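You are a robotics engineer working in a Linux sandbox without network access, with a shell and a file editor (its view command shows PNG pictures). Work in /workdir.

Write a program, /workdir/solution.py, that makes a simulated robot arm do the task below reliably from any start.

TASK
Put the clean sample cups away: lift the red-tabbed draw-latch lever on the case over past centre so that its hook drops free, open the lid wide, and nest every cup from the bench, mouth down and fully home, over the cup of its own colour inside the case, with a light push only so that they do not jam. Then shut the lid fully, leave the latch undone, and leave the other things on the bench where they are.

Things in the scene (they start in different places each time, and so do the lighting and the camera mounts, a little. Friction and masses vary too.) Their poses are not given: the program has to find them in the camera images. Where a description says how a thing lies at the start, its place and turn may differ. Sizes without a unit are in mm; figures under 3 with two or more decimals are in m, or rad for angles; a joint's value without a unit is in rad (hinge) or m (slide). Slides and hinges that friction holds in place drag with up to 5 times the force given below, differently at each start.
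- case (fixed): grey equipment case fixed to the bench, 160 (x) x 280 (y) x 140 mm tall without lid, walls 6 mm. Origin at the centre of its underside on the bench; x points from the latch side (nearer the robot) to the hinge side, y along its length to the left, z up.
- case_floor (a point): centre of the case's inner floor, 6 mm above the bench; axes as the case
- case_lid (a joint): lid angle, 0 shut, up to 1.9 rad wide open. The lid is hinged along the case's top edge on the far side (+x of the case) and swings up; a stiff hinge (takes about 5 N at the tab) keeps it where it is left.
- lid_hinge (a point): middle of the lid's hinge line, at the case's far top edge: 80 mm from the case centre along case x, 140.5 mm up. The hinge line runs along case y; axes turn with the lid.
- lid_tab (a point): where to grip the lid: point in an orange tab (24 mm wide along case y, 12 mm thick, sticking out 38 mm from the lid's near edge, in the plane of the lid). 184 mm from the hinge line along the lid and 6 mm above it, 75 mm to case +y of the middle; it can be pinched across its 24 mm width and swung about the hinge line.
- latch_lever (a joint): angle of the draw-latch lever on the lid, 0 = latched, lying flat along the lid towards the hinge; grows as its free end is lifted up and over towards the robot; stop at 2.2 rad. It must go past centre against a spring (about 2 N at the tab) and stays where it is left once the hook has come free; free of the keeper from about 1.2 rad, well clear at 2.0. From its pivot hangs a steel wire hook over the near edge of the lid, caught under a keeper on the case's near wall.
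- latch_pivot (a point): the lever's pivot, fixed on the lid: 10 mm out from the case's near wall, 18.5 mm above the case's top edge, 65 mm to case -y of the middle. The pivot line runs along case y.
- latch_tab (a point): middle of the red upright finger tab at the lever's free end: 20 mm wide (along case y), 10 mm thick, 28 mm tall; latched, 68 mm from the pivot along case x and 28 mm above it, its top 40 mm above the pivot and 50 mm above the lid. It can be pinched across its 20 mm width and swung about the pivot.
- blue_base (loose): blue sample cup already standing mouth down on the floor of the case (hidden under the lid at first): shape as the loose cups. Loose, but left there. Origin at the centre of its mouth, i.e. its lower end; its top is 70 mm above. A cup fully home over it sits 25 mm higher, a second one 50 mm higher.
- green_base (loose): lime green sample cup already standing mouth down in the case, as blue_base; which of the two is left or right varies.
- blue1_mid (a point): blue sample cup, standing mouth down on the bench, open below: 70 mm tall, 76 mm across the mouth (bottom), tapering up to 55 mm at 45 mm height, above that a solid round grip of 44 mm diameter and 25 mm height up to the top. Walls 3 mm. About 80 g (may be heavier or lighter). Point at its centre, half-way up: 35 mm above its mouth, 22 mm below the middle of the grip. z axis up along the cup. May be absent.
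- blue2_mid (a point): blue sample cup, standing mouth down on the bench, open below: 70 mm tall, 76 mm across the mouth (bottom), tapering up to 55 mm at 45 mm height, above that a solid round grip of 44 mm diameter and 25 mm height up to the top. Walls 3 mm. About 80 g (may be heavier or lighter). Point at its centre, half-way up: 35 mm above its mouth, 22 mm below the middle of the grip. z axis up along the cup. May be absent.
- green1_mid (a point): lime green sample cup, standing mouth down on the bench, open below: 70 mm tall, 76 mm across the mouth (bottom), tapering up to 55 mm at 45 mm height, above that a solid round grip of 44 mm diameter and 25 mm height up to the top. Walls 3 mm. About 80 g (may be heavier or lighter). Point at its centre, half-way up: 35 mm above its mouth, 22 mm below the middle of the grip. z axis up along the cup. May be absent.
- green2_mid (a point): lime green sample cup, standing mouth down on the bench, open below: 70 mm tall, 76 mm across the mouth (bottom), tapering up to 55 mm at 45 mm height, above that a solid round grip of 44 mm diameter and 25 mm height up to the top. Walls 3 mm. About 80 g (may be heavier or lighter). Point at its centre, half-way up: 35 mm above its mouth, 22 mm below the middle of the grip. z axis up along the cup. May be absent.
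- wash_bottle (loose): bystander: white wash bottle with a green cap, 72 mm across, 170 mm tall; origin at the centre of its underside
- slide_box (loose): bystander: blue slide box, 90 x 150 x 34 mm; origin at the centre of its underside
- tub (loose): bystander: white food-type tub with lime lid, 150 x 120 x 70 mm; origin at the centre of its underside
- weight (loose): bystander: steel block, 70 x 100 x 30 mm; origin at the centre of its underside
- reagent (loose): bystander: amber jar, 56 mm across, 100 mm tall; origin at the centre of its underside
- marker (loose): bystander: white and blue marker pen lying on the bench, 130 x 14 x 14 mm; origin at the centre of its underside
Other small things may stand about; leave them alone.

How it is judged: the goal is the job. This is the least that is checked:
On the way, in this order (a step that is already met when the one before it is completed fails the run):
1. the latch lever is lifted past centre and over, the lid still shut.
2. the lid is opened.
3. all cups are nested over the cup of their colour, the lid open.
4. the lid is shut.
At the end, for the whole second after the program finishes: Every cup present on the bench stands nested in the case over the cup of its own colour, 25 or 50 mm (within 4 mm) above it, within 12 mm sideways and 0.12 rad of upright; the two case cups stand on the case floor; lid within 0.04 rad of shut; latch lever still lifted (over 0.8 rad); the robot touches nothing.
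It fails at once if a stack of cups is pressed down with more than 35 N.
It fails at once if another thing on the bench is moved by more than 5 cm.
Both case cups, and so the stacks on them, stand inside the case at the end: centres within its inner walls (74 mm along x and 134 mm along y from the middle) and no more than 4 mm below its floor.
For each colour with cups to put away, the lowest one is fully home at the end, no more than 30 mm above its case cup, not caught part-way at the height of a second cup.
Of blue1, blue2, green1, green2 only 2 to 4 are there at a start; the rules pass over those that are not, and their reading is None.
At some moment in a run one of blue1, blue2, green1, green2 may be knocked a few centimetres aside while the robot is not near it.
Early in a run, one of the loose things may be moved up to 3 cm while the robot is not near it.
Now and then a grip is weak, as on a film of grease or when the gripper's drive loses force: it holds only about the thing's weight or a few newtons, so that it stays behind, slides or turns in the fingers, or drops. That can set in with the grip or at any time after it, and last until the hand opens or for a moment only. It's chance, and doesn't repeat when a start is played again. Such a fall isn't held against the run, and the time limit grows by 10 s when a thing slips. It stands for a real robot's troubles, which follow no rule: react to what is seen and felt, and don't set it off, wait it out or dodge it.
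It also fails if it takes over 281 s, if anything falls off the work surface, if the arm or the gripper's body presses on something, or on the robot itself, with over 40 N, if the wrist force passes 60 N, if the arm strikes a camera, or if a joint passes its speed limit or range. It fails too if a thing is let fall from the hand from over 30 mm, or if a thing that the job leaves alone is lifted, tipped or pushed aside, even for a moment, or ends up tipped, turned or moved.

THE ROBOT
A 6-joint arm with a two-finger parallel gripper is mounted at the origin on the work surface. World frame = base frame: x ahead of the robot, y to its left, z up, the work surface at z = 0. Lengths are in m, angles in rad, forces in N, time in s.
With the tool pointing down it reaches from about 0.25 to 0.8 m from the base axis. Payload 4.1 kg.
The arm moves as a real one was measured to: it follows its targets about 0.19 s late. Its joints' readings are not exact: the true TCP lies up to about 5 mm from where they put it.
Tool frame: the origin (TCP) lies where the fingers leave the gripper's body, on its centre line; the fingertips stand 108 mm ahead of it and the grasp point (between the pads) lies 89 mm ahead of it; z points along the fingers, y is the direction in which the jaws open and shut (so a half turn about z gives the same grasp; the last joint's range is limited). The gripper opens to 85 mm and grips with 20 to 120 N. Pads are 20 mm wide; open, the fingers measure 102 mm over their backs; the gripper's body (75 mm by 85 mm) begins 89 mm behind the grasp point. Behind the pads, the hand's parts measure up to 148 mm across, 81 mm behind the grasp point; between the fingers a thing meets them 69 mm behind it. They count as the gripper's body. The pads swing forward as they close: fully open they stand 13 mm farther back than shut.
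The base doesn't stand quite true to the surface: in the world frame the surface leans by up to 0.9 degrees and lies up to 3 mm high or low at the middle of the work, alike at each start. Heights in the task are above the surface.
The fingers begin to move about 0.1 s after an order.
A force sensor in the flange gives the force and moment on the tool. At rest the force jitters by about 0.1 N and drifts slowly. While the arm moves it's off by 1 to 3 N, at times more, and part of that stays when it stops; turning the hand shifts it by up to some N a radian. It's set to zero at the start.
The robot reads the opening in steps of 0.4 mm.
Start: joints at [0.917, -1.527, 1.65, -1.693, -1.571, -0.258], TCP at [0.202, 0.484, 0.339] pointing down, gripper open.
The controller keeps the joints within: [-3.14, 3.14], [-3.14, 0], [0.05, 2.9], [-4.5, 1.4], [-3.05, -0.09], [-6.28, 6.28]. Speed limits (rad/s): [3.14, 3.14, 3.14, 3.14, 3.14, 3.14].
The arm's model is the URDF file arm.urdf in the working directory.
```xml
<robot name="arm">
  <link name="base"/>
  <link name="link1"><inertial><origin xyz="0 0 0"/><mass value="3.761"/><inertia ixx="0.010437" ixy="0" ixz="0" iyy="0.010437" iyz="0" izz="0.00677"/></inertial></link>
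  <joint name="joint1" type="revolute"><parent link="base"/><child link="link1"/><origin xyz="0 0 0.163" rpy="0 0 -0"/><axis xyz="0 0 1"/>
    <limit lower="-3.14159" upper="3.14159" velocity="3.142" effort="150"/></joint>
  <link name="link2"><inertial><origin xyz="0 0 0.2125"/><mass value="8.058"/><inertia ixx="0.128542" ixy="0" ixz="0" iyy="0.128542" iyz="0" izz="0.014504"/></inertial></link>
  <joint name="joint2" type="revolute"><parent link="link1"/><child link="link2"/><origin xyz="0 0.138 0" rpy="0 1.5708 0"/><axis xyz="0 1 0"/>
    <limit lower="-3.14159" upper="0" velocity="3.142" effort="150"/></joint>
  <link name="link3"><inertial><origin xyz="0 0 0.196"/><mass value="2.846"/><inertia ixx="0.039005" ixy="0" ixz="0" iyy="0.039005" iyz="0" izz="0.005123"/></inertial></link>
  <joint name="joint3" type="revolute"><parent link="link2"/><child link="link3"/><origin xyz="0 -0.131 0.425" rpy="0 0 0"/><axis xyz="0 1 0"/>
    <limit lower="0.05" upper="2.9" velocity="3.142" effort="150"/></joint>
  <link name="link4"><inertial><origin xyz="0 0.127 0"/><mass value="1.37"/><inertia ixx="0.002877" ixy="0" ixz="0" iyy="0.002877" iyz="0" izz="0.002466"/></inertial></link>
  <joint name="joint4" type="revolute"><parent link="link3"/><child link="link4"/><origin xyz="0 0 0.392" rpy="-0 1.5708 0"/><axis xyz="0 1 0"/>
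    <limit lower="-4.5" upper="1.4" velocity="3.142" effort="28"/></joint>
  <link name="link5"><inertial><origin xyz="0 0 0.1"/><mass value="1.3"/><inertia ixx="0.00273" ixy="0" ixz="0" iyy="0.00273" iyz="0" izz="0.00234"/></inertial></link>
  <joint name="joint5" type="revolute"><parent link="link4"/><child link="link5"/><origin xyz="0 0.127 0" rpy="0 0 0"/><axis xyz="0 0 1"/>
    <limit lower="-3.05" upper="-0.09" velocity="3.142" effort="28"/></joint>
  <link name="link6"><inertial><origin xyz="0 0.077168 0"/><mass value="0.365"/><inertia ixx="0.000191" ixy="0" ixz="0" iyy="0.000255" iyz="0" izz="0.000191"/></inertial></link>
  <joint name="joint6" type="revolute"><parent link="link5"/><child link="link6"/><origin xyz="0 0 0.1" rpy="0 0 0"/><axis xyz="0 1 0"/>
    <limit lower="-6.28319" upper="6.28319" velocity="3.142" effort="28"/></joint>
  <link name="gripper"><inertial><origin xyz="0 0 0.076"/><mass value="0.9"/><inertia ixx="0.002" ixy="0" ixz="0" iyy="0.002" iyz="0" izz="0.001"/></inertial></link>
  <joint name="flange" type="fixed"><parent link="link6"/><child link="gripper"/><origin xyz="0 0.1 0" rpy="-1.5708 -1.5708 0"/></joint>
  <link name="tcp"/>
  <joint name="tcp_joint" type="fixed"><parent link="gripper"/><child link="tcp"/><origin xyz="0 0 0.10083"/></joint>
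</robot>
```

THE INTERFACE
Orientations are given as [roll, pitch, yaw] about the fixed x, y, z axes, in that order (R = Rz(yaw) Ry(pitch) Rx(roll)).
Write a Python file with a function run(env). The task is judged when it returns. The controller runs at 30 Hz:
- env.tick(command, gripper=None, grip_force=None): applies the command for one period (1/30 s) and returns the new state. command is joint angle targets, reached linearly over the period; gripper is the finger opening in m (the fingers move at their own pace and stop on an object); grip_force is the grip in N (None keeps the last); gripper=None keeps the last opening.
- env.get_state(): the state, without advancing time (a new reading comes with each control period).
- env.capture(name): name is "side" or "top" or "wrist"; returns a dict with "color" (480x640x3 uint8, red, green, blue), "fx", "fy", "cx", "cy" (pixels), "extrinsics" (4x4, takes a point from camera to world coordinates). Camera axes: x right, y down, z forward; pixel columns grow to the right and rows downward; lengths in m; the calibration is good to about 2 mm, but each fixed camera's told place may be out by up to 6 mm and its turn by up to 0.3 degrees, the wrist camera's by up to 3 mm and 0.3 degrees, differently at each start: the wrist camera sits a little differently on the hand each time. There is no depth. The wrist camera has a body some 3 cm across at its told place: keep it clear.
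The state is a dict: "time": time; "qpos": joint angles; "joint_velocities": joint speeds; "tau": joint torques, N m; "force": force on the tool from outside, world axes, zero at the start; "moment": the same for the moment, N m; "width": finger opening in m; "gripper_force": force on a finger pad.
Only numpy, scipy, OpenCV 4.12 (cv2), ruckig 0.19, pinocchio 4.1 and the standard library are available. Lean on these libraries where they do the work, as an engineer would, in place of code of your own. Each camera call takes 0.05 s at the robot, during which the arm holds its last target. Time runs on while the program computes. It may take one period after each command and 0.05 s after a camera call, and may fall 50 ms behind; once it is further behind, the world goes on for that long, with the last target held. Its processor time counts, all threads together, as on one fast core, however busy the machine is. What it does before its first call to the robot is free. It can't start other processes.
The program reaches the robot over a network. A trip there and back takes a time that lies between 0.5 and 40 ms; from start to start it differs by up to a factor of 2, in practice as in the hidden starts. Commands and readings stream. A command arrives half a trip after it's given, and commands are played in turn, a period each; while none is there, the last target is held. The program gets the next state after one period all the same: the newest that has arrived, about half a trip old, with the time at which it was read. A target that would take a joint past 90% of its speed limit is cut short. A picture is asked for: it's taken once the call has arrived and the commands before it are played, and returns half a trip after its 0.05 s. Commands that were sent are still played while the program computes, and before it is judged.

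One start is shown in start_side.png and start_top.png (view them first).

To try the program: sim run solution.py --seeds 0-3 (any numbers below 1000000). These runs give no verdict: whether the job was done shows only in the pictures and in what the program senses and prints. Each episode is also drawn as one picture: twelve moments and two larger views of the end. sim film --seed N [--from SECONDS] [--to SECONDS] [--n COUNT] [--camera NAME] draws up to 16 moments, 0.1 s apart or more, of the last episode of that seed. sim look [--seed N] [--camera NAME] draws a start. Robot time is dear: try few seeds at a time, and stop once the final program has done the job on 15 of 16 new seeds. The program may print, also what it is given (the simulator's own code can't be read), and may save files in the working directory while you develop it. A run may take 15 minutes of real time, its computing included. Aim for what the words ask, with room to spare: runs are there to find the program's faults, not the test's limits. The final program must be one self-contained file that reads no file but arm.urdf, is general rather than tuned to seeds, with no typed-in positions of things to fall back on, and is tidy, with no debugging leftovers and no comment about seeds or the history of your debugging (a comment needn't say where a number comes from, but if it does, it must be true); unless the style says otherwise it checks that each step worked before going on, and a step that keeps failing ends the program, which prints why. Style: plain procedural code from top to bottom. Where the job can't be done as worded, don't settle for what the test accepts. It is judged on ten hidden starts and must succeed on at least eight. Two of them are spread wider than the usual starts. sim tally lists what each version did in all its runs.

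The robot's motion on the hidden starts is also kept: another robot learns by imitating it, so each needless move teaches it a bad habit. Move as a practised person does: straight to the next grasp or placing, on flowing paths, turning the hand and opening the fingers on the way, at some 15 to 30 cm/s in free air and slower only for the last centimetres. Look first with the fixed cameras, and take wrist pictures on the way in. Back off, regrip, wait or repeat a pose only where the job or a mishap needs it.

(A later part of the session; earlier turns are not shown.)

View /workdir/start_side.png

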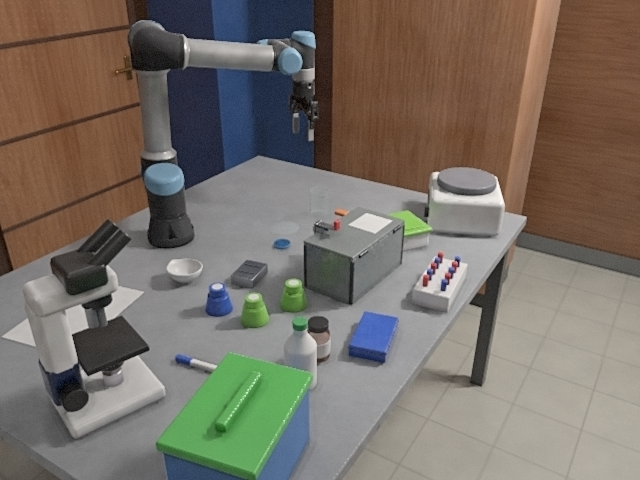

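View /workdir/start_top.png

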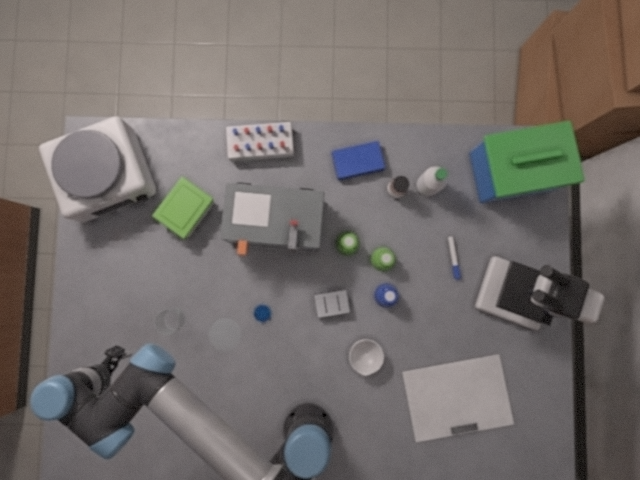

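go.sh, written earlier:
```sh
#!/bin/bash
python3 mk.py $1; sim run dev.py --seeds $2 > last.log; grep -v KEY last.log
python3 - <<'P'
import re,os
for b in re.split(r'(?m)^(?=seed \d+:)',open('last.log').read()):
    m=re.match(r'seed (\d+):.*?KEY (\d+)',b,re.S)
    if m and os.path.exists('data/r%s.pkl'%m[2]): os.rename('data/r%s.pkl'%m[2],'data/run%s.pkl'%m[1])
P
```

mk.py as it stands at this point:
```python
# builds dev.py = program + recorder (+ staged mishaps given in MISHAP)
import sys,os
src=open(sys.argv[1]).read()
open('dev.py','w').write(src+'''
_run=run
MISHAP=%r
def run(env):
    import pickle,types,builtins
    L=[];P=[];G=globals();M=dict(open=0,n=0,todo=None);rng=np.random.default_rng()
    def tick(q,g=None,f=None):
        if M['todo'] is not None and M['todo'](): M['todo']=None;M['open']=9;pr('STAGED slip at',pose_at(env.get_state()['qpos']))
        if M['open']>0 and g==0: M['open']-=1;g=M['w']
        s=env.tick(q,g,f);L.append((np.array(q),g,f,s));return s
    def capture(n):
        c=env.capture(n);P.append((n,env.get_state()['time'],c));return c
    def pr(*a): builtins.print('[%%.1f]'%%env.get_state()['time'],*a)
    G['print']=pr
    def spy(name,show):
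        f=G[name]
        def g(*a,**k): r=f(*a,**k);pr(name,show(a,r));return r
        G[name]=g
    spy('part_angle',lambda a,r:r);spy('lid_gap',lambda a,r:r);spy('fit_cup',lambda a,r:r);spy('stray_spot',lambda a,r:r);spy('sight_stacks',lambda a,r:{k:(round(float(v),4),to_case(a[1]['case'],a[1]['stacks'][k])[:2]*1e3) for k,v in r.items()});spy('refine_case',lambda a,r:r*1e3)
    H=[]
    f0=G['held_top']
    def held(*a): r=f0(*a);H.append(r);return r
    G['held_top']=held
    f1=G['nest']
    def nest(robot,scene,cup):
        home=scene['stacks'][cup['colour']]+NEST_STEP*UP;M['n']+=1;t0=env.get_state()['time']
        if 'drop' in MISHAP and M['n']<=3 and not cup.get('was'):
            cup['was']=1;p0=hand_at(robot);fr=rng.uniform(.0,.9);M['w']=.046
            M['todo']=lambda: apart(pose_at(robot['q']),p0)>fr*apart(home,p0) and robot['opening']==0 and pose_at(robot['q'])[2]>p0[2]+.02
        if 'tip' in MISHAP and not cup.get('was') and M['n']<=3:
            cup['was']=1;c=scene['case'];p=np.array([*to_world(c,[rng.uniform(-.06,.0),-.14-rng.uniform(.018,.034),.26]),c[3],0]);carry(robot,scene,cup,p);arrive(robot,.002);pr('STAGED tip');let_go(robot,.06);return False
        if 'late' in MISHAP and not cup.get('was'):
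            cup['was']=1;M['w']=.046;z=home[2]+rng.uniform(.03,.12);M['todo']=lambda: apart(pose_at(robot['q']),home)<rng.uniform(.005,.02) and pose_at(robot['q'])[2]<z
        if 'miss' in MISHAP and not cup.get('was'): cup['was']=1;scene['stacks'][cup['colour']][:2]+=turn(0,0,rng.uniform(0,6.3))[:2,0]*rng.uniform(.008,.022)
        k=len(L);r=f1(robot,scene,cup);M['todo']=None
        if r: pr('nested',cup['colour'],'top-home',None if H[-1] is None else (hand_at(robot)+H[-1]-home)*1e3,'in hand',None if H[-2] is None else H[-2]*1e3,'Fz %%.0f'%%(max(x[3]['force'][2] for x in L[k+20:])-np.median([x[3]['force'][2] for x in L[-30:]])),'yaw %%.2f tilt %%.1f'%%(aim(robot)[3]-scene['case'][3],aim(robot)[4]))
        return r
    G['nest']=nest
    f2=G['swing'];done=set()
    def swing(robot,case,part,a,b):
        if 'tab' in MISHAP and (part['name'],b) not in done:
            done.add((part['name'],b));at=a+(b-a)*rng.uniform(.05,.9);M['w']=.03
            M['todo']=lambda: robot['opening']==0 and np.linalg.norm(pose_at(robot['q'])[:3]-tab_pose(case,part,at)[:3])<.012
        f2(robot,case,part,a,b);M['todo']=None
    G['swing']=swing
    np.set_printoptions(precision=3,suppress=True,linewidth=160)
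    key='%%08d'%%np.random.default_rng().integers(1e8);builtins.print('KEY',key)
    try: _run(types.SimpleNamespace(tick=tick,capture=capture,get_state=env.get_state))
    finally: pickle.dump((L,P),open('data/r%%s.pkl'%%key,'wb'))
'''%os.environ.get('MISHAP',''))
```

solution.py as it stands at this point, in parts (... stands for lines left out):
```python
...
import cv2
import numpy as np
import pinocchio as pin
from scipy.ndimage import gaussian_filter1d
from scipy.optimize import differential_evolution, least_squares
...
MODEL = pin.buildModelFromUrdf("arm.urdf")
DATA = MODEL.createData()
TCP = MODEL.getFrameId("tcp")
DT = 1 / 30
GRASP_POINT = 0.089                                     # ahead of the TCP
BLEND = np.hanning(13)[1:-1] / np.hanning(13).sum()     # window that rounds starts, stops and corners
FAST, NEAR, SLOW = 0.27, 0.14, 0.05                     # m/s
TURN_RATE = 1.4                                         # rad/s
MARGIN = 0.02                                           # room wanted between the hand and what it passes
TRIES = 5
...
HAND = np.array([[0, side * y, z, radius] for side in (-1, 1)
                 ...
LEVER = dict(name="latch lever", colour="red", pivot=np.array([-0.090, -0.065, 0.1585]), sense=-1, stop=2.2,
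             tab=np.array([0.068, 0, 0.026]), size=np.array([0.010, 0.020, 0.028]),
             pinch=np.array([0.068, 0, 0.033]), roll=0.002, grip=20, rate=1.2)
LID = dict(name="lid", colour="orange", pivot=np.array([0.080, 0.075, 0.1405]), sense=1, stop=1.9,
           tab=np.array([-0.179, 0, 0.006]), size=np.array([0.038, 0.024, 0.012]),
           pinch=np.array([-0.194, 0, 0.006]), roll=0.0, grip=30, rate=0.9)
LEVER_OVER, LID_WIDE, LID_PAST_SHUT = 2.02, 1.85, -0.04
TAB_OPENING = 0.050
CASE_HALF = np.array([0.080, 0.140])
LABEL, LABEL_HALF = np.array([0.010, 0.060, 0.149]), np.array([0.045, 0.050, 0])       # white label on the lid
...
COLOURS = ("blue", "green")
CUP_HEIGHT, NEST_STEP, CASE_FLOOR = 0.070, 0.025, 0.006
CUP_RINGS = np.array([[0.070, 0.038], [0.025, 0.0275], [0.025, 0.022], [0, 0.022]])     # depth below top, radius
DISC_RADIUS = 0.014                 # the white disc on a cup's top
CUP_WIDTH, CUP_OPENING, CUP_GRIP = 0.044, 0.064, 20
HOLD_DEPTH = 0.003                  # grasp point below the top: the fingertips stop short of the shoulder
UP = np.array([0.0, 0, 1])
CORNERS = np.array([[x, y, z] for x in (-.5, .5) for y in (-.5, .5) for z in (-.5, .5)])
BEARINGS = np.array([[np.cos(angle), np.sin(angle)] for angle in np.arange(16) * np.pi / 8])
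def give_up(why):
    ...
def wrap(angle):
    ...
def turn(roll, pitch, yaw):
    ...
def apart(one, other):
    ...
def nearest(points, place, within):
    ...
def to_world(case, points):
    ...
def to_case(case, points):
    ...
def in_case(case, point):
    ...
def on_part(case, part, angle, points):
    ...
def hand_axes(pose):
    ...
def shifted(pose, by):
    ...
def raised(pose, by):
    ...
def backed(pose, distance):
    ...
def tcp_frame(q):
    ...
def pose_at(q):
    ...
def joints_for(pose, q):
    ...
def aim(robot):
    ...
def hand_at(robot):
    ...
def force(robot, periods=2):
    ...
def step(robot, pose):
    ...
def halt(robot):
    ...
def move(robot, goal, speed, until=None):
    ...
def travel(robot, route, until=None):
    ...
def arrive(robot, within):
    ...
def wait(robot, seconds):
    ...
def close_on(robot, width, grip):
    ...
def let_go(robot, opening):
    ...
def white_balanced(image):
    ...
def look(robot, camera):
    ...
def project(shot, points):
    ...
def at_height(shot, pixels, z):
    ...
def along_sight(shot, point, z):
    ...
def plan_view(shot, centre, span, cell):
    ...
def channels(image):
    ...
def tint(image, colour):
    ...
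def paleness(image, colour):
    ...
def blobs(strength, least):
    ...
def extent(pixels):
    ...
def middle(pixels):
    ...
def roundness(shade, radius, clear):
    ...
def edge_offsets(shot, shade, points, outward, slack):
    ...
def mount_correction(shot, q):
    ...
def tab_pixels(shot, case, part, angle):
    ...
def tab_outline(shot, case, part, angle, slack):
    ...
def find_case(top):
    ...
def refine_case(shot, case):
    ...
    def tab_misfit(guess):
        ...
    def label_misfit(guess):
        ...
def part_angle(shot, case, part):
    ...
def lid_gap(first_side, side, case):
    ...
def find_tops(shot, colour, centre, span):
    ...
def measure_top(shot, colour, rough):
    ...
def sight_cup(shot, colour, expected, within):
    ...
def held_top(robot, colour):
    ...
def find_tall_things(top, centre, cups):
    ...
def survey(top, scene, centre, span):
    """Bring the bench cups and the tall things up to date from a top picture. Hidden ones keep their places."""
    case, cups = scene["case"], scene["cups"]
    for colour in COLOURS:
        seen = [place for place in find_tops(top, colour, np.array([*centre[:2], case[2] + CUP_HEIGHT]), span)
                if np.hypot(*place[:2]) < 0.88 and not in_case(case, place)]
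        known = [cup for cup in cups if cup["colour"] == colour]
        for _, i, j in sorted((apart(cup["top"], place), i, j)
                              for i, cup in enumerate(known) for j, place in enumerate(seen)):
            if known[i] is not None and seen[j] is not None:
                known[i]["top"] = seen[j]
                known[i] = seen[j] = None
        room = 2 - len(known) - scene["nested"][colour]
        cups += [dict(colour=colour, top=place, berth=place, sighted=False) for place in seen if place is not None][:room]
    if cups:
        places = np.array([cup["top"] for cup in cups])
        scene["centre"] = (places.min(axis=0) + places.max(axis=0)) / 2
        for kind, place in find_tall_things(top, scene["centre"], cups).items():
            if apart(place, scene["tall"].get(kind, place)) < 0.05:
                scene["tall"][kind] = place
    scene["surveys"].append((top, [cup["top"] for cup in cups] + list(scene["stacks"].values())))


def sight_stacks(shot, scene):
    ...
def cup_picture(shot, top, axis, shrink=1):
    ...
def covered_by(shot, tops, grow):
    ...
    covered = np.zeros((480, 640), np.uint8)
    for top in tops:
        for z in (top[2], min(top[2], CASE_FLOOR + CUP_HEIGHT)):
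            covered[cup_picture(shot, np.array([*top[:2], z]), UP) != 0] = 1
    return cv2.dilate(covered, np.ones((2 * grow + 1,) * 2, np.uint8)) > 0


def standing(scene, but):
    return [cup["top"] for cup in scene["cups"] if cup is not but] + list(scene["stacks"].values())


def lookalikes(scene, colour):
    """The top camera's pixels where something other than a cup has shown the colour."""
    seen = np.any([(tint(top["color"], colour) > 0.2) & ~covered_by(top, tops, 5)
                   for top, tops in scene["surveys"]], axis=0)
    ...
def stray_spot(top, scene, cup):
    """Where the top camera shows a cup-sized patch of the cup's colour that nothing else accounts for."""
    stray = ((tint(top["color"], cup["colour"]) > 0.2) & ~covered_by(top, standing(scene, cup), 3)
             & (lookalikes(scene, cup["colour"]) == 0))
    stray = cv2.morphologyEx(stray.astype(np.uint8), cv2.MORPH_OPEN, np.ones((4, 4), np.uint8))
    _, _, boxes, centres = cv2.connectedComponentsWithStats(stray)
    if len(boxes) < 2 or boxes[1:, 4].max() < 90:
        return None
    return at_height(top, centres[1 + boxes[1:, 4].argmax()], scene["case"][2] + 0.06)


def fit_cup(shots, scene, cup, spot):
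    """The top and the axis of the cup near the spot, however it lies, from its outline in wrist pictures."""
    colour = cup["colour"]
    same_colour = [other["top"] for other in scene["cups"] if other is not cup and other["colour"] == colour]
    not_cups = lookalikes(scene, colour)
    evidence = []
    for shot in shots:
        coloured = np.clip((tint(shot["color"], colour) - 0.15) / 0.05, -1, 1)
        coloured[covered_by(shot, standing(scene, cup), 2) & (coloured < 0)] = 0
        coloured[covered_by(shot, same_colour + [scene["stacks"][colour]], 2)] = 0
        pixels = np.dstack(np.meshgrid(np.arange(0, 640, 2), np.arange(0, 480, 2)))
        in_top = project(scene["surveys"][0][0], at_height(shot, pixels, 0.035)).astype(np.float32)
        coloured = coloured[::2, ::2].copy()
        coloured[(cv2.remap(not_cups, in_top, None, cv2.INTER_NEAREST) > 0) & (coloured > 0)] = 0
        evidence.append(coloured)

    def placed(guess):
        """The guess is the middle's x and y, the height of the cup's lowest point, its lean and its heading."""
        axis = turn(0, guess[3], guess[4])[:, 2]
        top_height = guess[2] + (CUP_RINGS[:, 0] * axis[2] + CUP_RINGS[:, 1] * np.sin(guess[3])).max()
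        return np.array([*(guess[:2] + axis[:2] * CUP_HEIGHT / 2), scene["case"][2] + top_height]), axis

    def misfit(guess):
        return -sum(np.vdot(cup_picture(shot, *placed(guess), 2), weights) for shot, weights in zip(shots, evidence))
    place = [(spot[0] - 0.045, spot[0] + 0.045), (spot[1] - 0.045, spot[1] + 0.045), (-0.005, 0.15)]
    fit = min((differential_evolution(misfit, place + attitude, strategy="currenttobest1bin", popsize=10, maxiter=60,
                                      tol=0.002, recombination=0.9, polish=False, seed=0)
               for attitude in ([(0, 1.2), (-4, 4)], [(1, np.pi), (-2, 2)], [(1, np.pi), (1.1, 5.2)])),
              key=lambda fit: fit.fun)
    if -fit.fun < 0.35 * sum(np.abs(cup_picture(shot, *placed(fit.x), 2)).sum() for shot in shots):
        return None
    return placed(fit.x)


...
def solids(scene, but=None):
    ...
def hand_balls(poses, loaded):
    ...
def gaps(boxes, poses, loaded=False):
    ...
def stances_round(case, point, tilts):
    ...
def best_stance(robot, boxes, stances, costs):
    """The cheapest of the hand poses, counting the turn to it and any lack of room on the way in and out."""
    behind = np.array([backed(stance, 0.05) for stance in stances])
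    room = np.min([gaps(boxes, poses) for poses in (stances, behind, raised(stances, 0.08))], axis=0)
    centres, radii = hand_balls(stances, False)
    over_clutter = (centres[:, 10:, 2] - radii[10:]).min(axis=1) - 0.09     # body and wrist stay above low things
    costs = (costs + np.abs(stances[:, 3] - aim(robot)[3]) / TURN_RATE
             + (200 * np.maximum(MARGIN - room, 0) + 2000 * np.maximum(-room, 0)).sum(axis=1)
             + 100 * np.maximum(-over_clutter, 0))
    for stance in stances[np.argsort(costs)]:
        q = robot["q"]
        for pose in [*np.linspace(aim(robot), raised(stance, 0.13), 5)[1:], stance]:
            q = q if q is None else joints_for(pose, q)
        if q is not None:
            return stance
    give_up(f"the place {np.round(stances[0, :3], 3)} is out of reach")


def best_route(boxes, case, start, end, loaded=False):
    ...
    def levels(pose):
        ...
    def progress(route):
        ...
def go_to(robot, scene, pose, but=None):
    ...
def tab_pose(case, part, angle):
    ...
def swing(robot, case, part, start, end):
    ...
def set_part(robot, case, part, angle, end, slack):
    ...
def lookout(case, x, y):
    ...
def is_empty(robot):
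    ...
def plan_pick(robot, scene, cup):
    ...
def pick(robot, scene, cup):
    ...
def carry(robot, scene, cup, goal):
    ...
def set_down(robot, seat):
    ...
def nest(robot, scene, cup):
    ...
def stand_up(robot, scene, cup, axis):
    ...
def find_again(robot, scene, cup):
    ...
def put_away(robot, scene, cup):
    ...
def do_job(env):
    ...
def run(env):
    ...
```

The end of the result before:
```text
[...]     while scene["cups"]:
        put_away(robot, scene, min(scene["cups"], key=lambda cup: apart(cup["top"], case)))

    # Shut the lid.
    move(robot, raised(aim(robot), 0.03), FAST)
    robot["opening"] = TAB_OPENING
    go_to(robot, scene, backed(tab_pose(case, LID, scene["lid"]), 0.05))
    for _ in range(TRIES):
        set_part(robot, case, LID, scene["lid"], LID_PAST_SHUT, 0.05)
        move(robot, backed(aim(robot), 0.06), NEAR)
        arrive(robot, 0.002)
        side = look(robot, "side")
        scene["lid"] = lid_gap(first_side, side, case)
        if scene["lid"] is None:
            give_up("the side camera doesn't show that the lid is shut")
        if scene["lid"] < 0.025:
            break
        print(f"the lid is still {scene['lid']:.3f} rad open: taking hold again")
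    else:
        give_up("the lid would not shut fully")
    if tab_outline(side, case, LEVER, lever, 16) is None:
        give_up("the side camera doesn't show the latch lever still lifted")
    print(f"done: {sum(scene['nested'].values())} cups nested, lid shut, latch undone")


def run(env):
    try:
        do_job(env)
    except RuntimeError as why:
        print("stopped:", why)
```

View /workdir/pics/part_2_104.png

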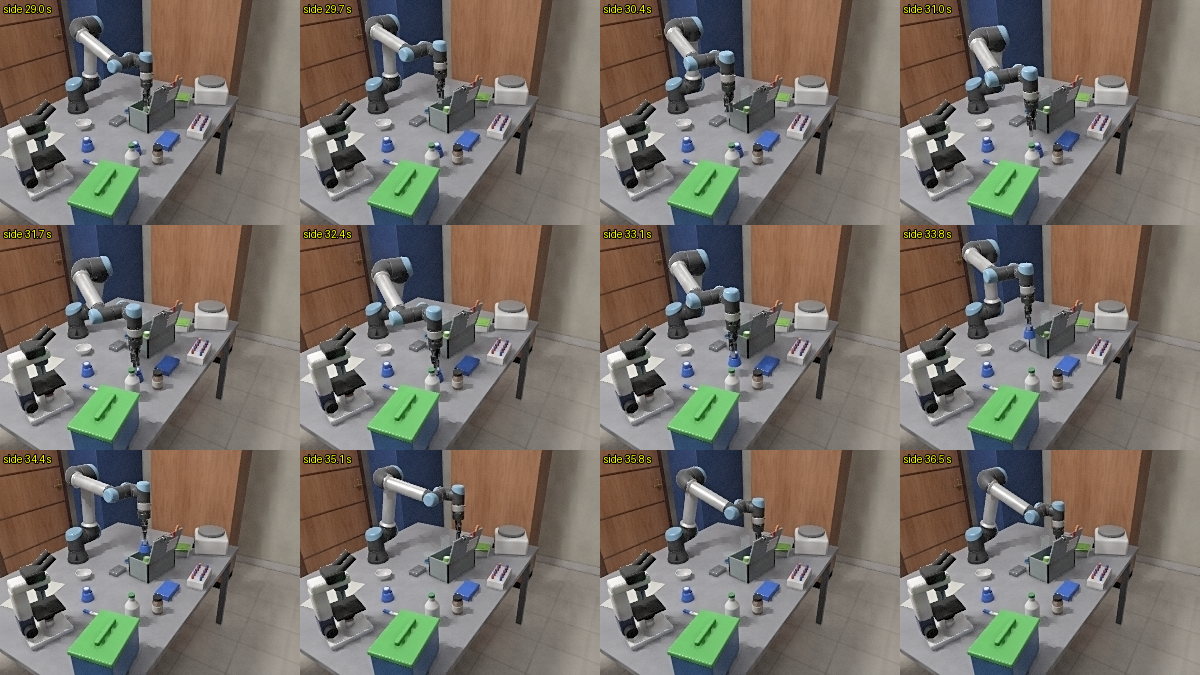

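```bash
cd /workdir; python3 - <<'E'
s=open('solution.py').read()
def rep(a,b):
    global s
    assert s.count(a)==1,a
    s=s.replace(a,b)
rep('''def standing(scene, but):
    return [cup["top"] for cup in scene["cups"] if cup is not but] + list(scene["stacks"].values())
''','''def standing(scene, but, colours=COLOURS):
    """Tops of the stacks and the other cups of those colours."""
    return ([cup["top"] for cup in scene["cups"] if cup is not but and cup["colour"] in colours]
            + [scene["stacks"][colour] for colour in colours])
''')
rep('''    stray = ((tint(top["color"], cup["colour"]) > 0.2) & ~covered_by(top, standing(scene, cup), 3)
             & (lookalikes(scene, cup["colour"]) == 0))
''','''    colour = cup["colour"]
    stray = ((tint(top["color"], colour) > 0.2) & ~covered_by(top, standing(scene, cup, [colour]), 3)
             & (lookalikes(scene, colour) == 0))
''')
rep('''    same_colour = [other["top"] for other in scene["cups"] if other is not cup and other["colour"] == colour]
''','')
rep('same_colour + [scene["stacks"][colour]]','standing(scene, cup, [colour])')
rep('''        cups += [dict(colour=colour, top=place, berth=place, sighted=False) for place in seen if place is not None][:room]
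''','''        new = [place for place in seen if place is not None][:room]
        cups += [dict(colour=colour, top=place, berth=place, sighted=False) for place in new]
''')
rep("# body and wrist stay above low things","# body and wrist stay above low things")
open('solution.py','w').write(s)
m=open('mk.py').read()
m=m.replace("        if 'late' in","""        if 'wrong' in MISHAP and M['n']==1:
            o=scene['stacks'][[c for c in COLOURS if c!=cup['colour']][0]];carry(robot,scene,cup,np.array([*o[:2],.2,scene['case'][3]+.7,0]));arrive(robot,.002);pr('STAGED wrong stack');let_go(robot,.06);return False
        if 'late' in""")
open('mk.py','w').write(m)
E
awk 'length>120{print FILENAME": "FNR": "length}' solution.py; MISHAP=wrong ./go.sh solution.py 1 | grep -v -E "drawn|printed|refine|part_angle"; MISHAP=tip ./go.sh solution.py 8 | grep -v -E "drawn|printed|refine|part_angle"
```

```text
seed 1: ran (28.25 s, 1.57 s of it while the program computed)
  peaks (forces smoothed over 0.04 s; joint_speed as a share of its limit): {'wrist_N': 16.23, 'joint_speed': 0.47}
    [13.9] sight_stacks {'blue': (-0.0042, array([ -0.777, -67.242])), 'green': (-0.0038, array([-5.725, 60.461]))}
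    [18.6] STAGED wrong stack
    [20.9] sight_stacks {'green': (-0.0037, array([-5.665, 60.325]))}
    [22.7] stray_spot [ 0.608 -0.011  0.063]
    [26.9] fit_cup (array([0.605, 0.007, 0.041]), array([-0.31 ,  0.439, -0.843]))
    [26.9] the green cup leans by 2.57 rad: standing it up
    [26.9] stopped: the green cup has landed mouth up, and its grip can't be reached
1 run
seed 8: ran (65.28 s, 1.67 s of it while the program computed)
  peaks (forces smoothed over 0.04 s; joint_speed as a share of its limit): {'wrist_N': 21.28, 'joint_speed': 0.53}
    [13.2] sight_stacks {'blue': (0.0034, array([ 0.083, 59.736])), 'green': (-0.005, array([ -2.085, -58.356]))}
    [16.9] the blue cup slipped from the fingers
    [17.2] STAGED tip
    [24.6] nested blue top-home [0.213 0.174 1.702] in hand [-0.159  0.08   1.604] Fz 12 yaw 0.79 tilt 0.0
    [31.7] STAGED tip
    [34.1] sight_stacks {'blue': (0.0051, array([ 0.737, 58.349])), 'green': (-0.0037, array([ -0.913, -58.034]))}
    [34.2] stray_spot [ 0.515 -0.02   0.064]
    [38.0] fit_cup (array([ 0.486, -0.035,  0.023]), array([-0.876, -0.437, -0.204]))
    [38.0] the green cup leans by 1.78 rad: standing it up
    [49.0] the green cup slipped from the fingers
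    [56.5] nested green top-home [-0.402 -0.449 -3.13 ] in hand [ 0.009 -0.152  2.992] Fz 11 yaw 0.79 tilt 0.0
    [63.9] lid_gap -0.0019630776008445336
    [63.9] done: 2 cups nested, lid shut, latch undone
1 run
```

```bash
cd /workdir; python3 - <<'E'
s=open('solution.py').read()
def rep(a,b):
    global s
    assert s.count(a)==1,a
    s=s.replace(a,b)
rep('''        coloured[covered_by(shot, standing(scene, cup), 2) & (coloured < 0)] = 0
''','''        # Other cups, and other things of the colour, may hide it or be taken for it: they count for nothing.
        coloured[tint(shot["color"], COLOURS[1 - COLOURS.index(colour)]) > 0.15] = 0
''')
open('solution.py','w').write(s)
E
MISHAP=wrong ./go.sh solution.py 1 | grep -v -E "drawn|printed|refine|part_angle"; MISHAP=tip ./go.sh solution.py 5 | grep -v -E "drawn|printed|refine|part_angle"
```

```text
seed 1: ran (47.8 s, 0.94 s of it while the program computed)
  peaks (forces smoothed over 0.04 s; joint_speed as a share of its limit): {'wrist_N': 35.15, 'joint_speed': 0.47}
    [13.9] sight_stacks {'blue': (-0.0039, array([ -0.885, -67.283])), 'green': (-0.0038, array([-5.708, 60.417]))}
    [18.6] STAGED wrong stack
    [20.9] sight_stacks {'green': (-0.0035, array([-5.628, 60.304]))}
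    [22.7] stray_spot [ 0.608 -0.01   0.063]
    [26.3] fit_cup (array([ 0.624, -0.017,  0.121]), array([-0.  ,  0.01,  1.  ]))
    [31.5] nested green top-home [ 0.08  -0.082 -2.199] in hand [-1.359 -1.655 -6.102] Fz 10 yaw 0.79 tilt 0.0
    [39.0] nested blue top-home [-0.005 -0.223  0.044] in hand [-0.504 -0.012  2.55 ] Fz 12 yaw 0.79 tilt 0.0
    [46.5] lid_gap -7.391033161171464e-05
    [46.5] done: 2 cups nested, lid shut, latch undone
1 run
seed 5: ran (63.89 s, 1.52 s of it while the program computed)
  peaks (forces smoothed over 0.04 s; joint_speed as a share of its limit): {'wrist_N': 25.16, 'joint_speed': 0.59}
    [13.6] sight_stacks {'blue': (-0.0045, array([-10.995,  60.722])), 'green': (-0.0044, array([-11.133, -54.023]))}
    [18.8] STAGED tip
    [25.9] nested green top-home [-0.207 -0.174 -1.871] in hand [-0.187 -0.377  3.126] Fz 2 yaw 0.52 tilt 0.0
    [32.5] STAGED tip
    [34.9] sight_stacks {'blue': (-0.0005, array([-10.941,  60.162])), 'green': (-0.0029, array([-10.342, -53.225]))}
    [35.0] stray_spot [ 0.419 -0.118  0.063]
    [39.1] fit_cup (array([ 0.452, -0.092,  0.023]), array([ 0.648,  0.74 , -0.181]))
    [39.1] the green cup leans by 1.75 rad: standing it up
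    [54.3] nested green top-home [ 0.202  0.086 -0.338] in hand [-0.256  0.11   3.63 ] Fz 10 yaw -2.62 tilt -0.0
    [62.6] lid_gap 0.005140260683733729
    [62.6] done: 2 cups nested, lid shut, latch undone
1 run
```

```bash
cd /workdir; md5sum solution.py; sim run solution.py --seeds 2000-2007 --film | tee f1.log | grep -v printed
```

```text
c7b860fe6071c1e9ac5935fbd34ed18f  solution.py
seed 2000: ran (37.88 s, 0.06 s of it while the program computed)
  peaks (forces smoothed over 0.04 s; joint_speed as a share of its limit): {'wrist_N': 24.01, 'joint_speed': 0.43}
    done: 2 cups nested, lid shut, latch undone
seed 2001: ran (37.18 s, 0.06 s of it while the program computed)
  peaks (forces smoothed over 0.04 s; joint_speed as a share of its limit): {'wrist_N': 27.95, 'joint_speed': 0.29}
    done: 2 cups nested, lid shut, latch undone
seed 2002: ran (45.52 s, 0.08 s of it while the program computed)
  peaks (forces smoothed over 0.04 s; joint_speed as a share of its limit): {'wrist_N': 23.67, 'joint_speed': 0.44}
    done: 3 cups nested, lid shut, latch undone
seed 2003: ran (38.33 s, 0.05 s of it while the program computed)
  peaks (forces smoothed over 0.04 s; joint_speed as a share of its limit): {'wrist_N': 39.18, 'joint_speed': 0.31}
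    done: 2 cups nested, lid shut, latch undone
seed 2004: ran (56.15 s, 0.06 s of it while the program computed)
  peaks (forces smoothed over 0.04 s; joint_speed as a share of its limit): {'wrist_N': 30.81, 'joint_speed': 0.43}
    the blue cup slipped from the fingers
    done: 4 cups nested, lid shut, latch undone
seed 2005: ran (42.44 s, 0.05 s of it while the program computed)
  peaks (forces smoothed over 0.04 s; joint_speed as a share of its limit): {'wrist_N': 28.57, 'joint_speed': 0.27}
    the green cup slipped from the fingers
    done: 2 cups nested, lid shut, latch undone
seed 2006: ran (43.89 s, 0.05 s of it while the program computed)
  peaks (forces smoothed over 0.04 s; joint_speed as a share of its limit): {'wrist_N': 26.9, 'joint_speed': 0.27}
    done: 3 cups nested, lid shut, latch undone
seed 2007: ran (44.67 s, 0.05 s of it while the program computed)
  peaks (forces smoothed over 0.04 s; joint_speed as a share of its limit): {'wrist_N': 28.32, 'joint_speed': 0.31}
    done: 3 cups nested, lid shut, latch undone
seed 2000 drawn, picture: /workdir/pics/film_95_2000.png
seed 2001 drawn, picture: /workdir/pics/film_95_2001.png
seed 2002 drawn, picture: /workdir/pics/film_95_2002.png
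seed 2003 drawn, picture: /workdir/pics/film_95_2003.png
seed 2004 drawn, picture: /workdir/pics/film_95_2004.png
seed 2005 drawn, picture: /workdir/pics/film_95_2005.png
seed 2006 drawn, picture: /workdir/pics/film_95_2006.png
seed 2007 drawn, picture: /workdir/pics/film_95_2007.png
8 run
```

```bash
cd /workdir && md5sum solution.py && sim run solution.py --seeds 2008-2015 --film | tee f2.log; sim tally | tail -15
```

```text
c7b860fe6071c1e9ac5935fbd34ed18f  solution.py
seed 2008: ran (51.03 s, 0.07 s of it while the program computed)
  peaks (forces smoothed over 0.04 s; joint_speed as a share of its limit): {'wrist_N': 25.67, 'joint_speed': 0.41}
  printed:
    done: 4 cups nested, lid shut, latch undone
seed 2009: ran (37.84 s, 0.07 s of it while the program computed)
  peaks (forces smoothed over 0.04 s; joint_speed as a share of its limit): {'wrist_N': 29.83, 'joint_speed': 0.32}
  printed:
    done: 2 cups nested, lid shut, latch undone
seed 2010: ran (37.03 s, 0.06 s of it while the program computed)
  peaks (forces smoothed over 0.04 s; joint_speed as a share of its limit): {'wrist_N': 26.26, 'joint_speed': 0.28}
  printed:
    done: 2 cups nested, lid shut, latch undone
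seed 2011: ran (46.36 s, 0.07 s of it while the program computed)
  peaks (forces smoothed over 0.04 s; joint_speed as a share of its limit): {'wrist_N': 27.86, 'joint_speed': 0.3}
  printed:
    done: 3 cups nested, lid shut, latch undone
seed 2012: ran (54.03 s)
  peaks (forces smoothed over 0.04 s; joint_speed as a share of its limit): {'wrist_N': 25.78, 'joint_speed': 0.29}
  printed:
    done: 4 cups nested, lid shut, latch undone
seed 2013: ran (44.66 s, 0.07 s of it while the program computed)
  peaks (forces smoothed over 0.04 s; joint_speed as a share of its limit): {'wrist_N': 32.95, 'joint_speed': 0.47}
  printed:
    done: 3 cups nested, lid shut, latch undone
seed 2014: ran (47.66 s)
  peaks (forces smoothed over 0.04 s; joint_speed as a share of its limit): {'wrist_N': 25.19, 'joint_speed': 0.42}
  printed:
    done: 3 cups nested, lid shut, latch undone
seed 2015: ran (50.76 s)
  peaks (forces smoothed over 0.04 s; joint_speed as a share of its limit): {'wrist_N': 32.97, 'joint_speed': 0.53}
  printed:
    done: 4 cups nested, lid shut, latch undone
seed 2008 drawn, picture: /workdir/pics/film_103_2008.png
seed 2009 drawn, picture: /workdir/pics/film_103_2009.png
seed 2010 drawn, picture: /workdir/pics/film_103_2010.png
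seed 2011 drawn, picture: /workdir/pics/film_103_2011.png
seed 2012 drawn, picture: /workdir/pics/film_103_2012.png
seed 2013 drawn, picture: /workdir/pics/film_103_2013.png
seed 2014 drawn, picture: /workdir/pics/film_103_2014.png
seed 2015 drawn, picture: /workdir/pics/film_103_2015.png
8 run
versions 1-9: 57 runs
version 10, dev.py: 4 runs, on seeds 38-41; peak wrist force 72 N, highest fall 124 mm, largest shift of a thing to be left alone 0 mm
version 11, dev.py: 2 runs, on seeds 26,42; peak wrist force 31 N, highest fall 0 mm, largest shift of a thing to be left alone 0 mm
version 12, dev.py: 3 runs, on seeds 40,43-44; peak wrist force 35 N, highest fall 107 mm, largest shift of a thing to be left alone 0 mm
version 13, dev.py: 3 runs, on seeds 0-1,5; peak wrist force 33 N, highest fall 10 mm, largest shift of a thing to be left alone 2 mm
version 14, dev.py: 2 runs, on seeds 42,45; peak wrist force 31 N, highest fall 86 mm, largest shift of a thing to be left alone 0 mm
version 15, dev.py: 4 runs, on seeds 0-1,5,8; peak wrist force 27 N, highest fall 57 mm, largest shift of a thing to be left alone 0 mm
version 16, dev.py: 8 runs, on seeds 100-107; peak wrist force 31 N, highest fall 62 mm, largest shift of a thing to be left alone 0 mm
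version 17, dev.py: 1 runs, on seeds 1; peak wrist force 16 N, highest fall 78 mm, largest shift of a thing to be left alone 0 mm
version 18, dev.py: 1 runs, on seeds 8; peak wrist force 21 N, highest fall 39 mm, largest shift of a thing to be left alone 1 mm
version 19, dev.py: 1 runs, on seeds 1; peak wrist force 35 N, highest fall 78 mm, largest shift of a thing to be left alone 0 mm
version 20, dev.py: 1 runs, on seeds 5; peak wrist force 25 N, highest fall 48 mm, largest shift of a thing to be left alone 0 mm
version 21, solution.py as it stands: 16 runs, on seeds 2000-2015; peak wrist force 39 N, highest fall 0 mm, largest shift of a thing to be left alone 0 mm
```

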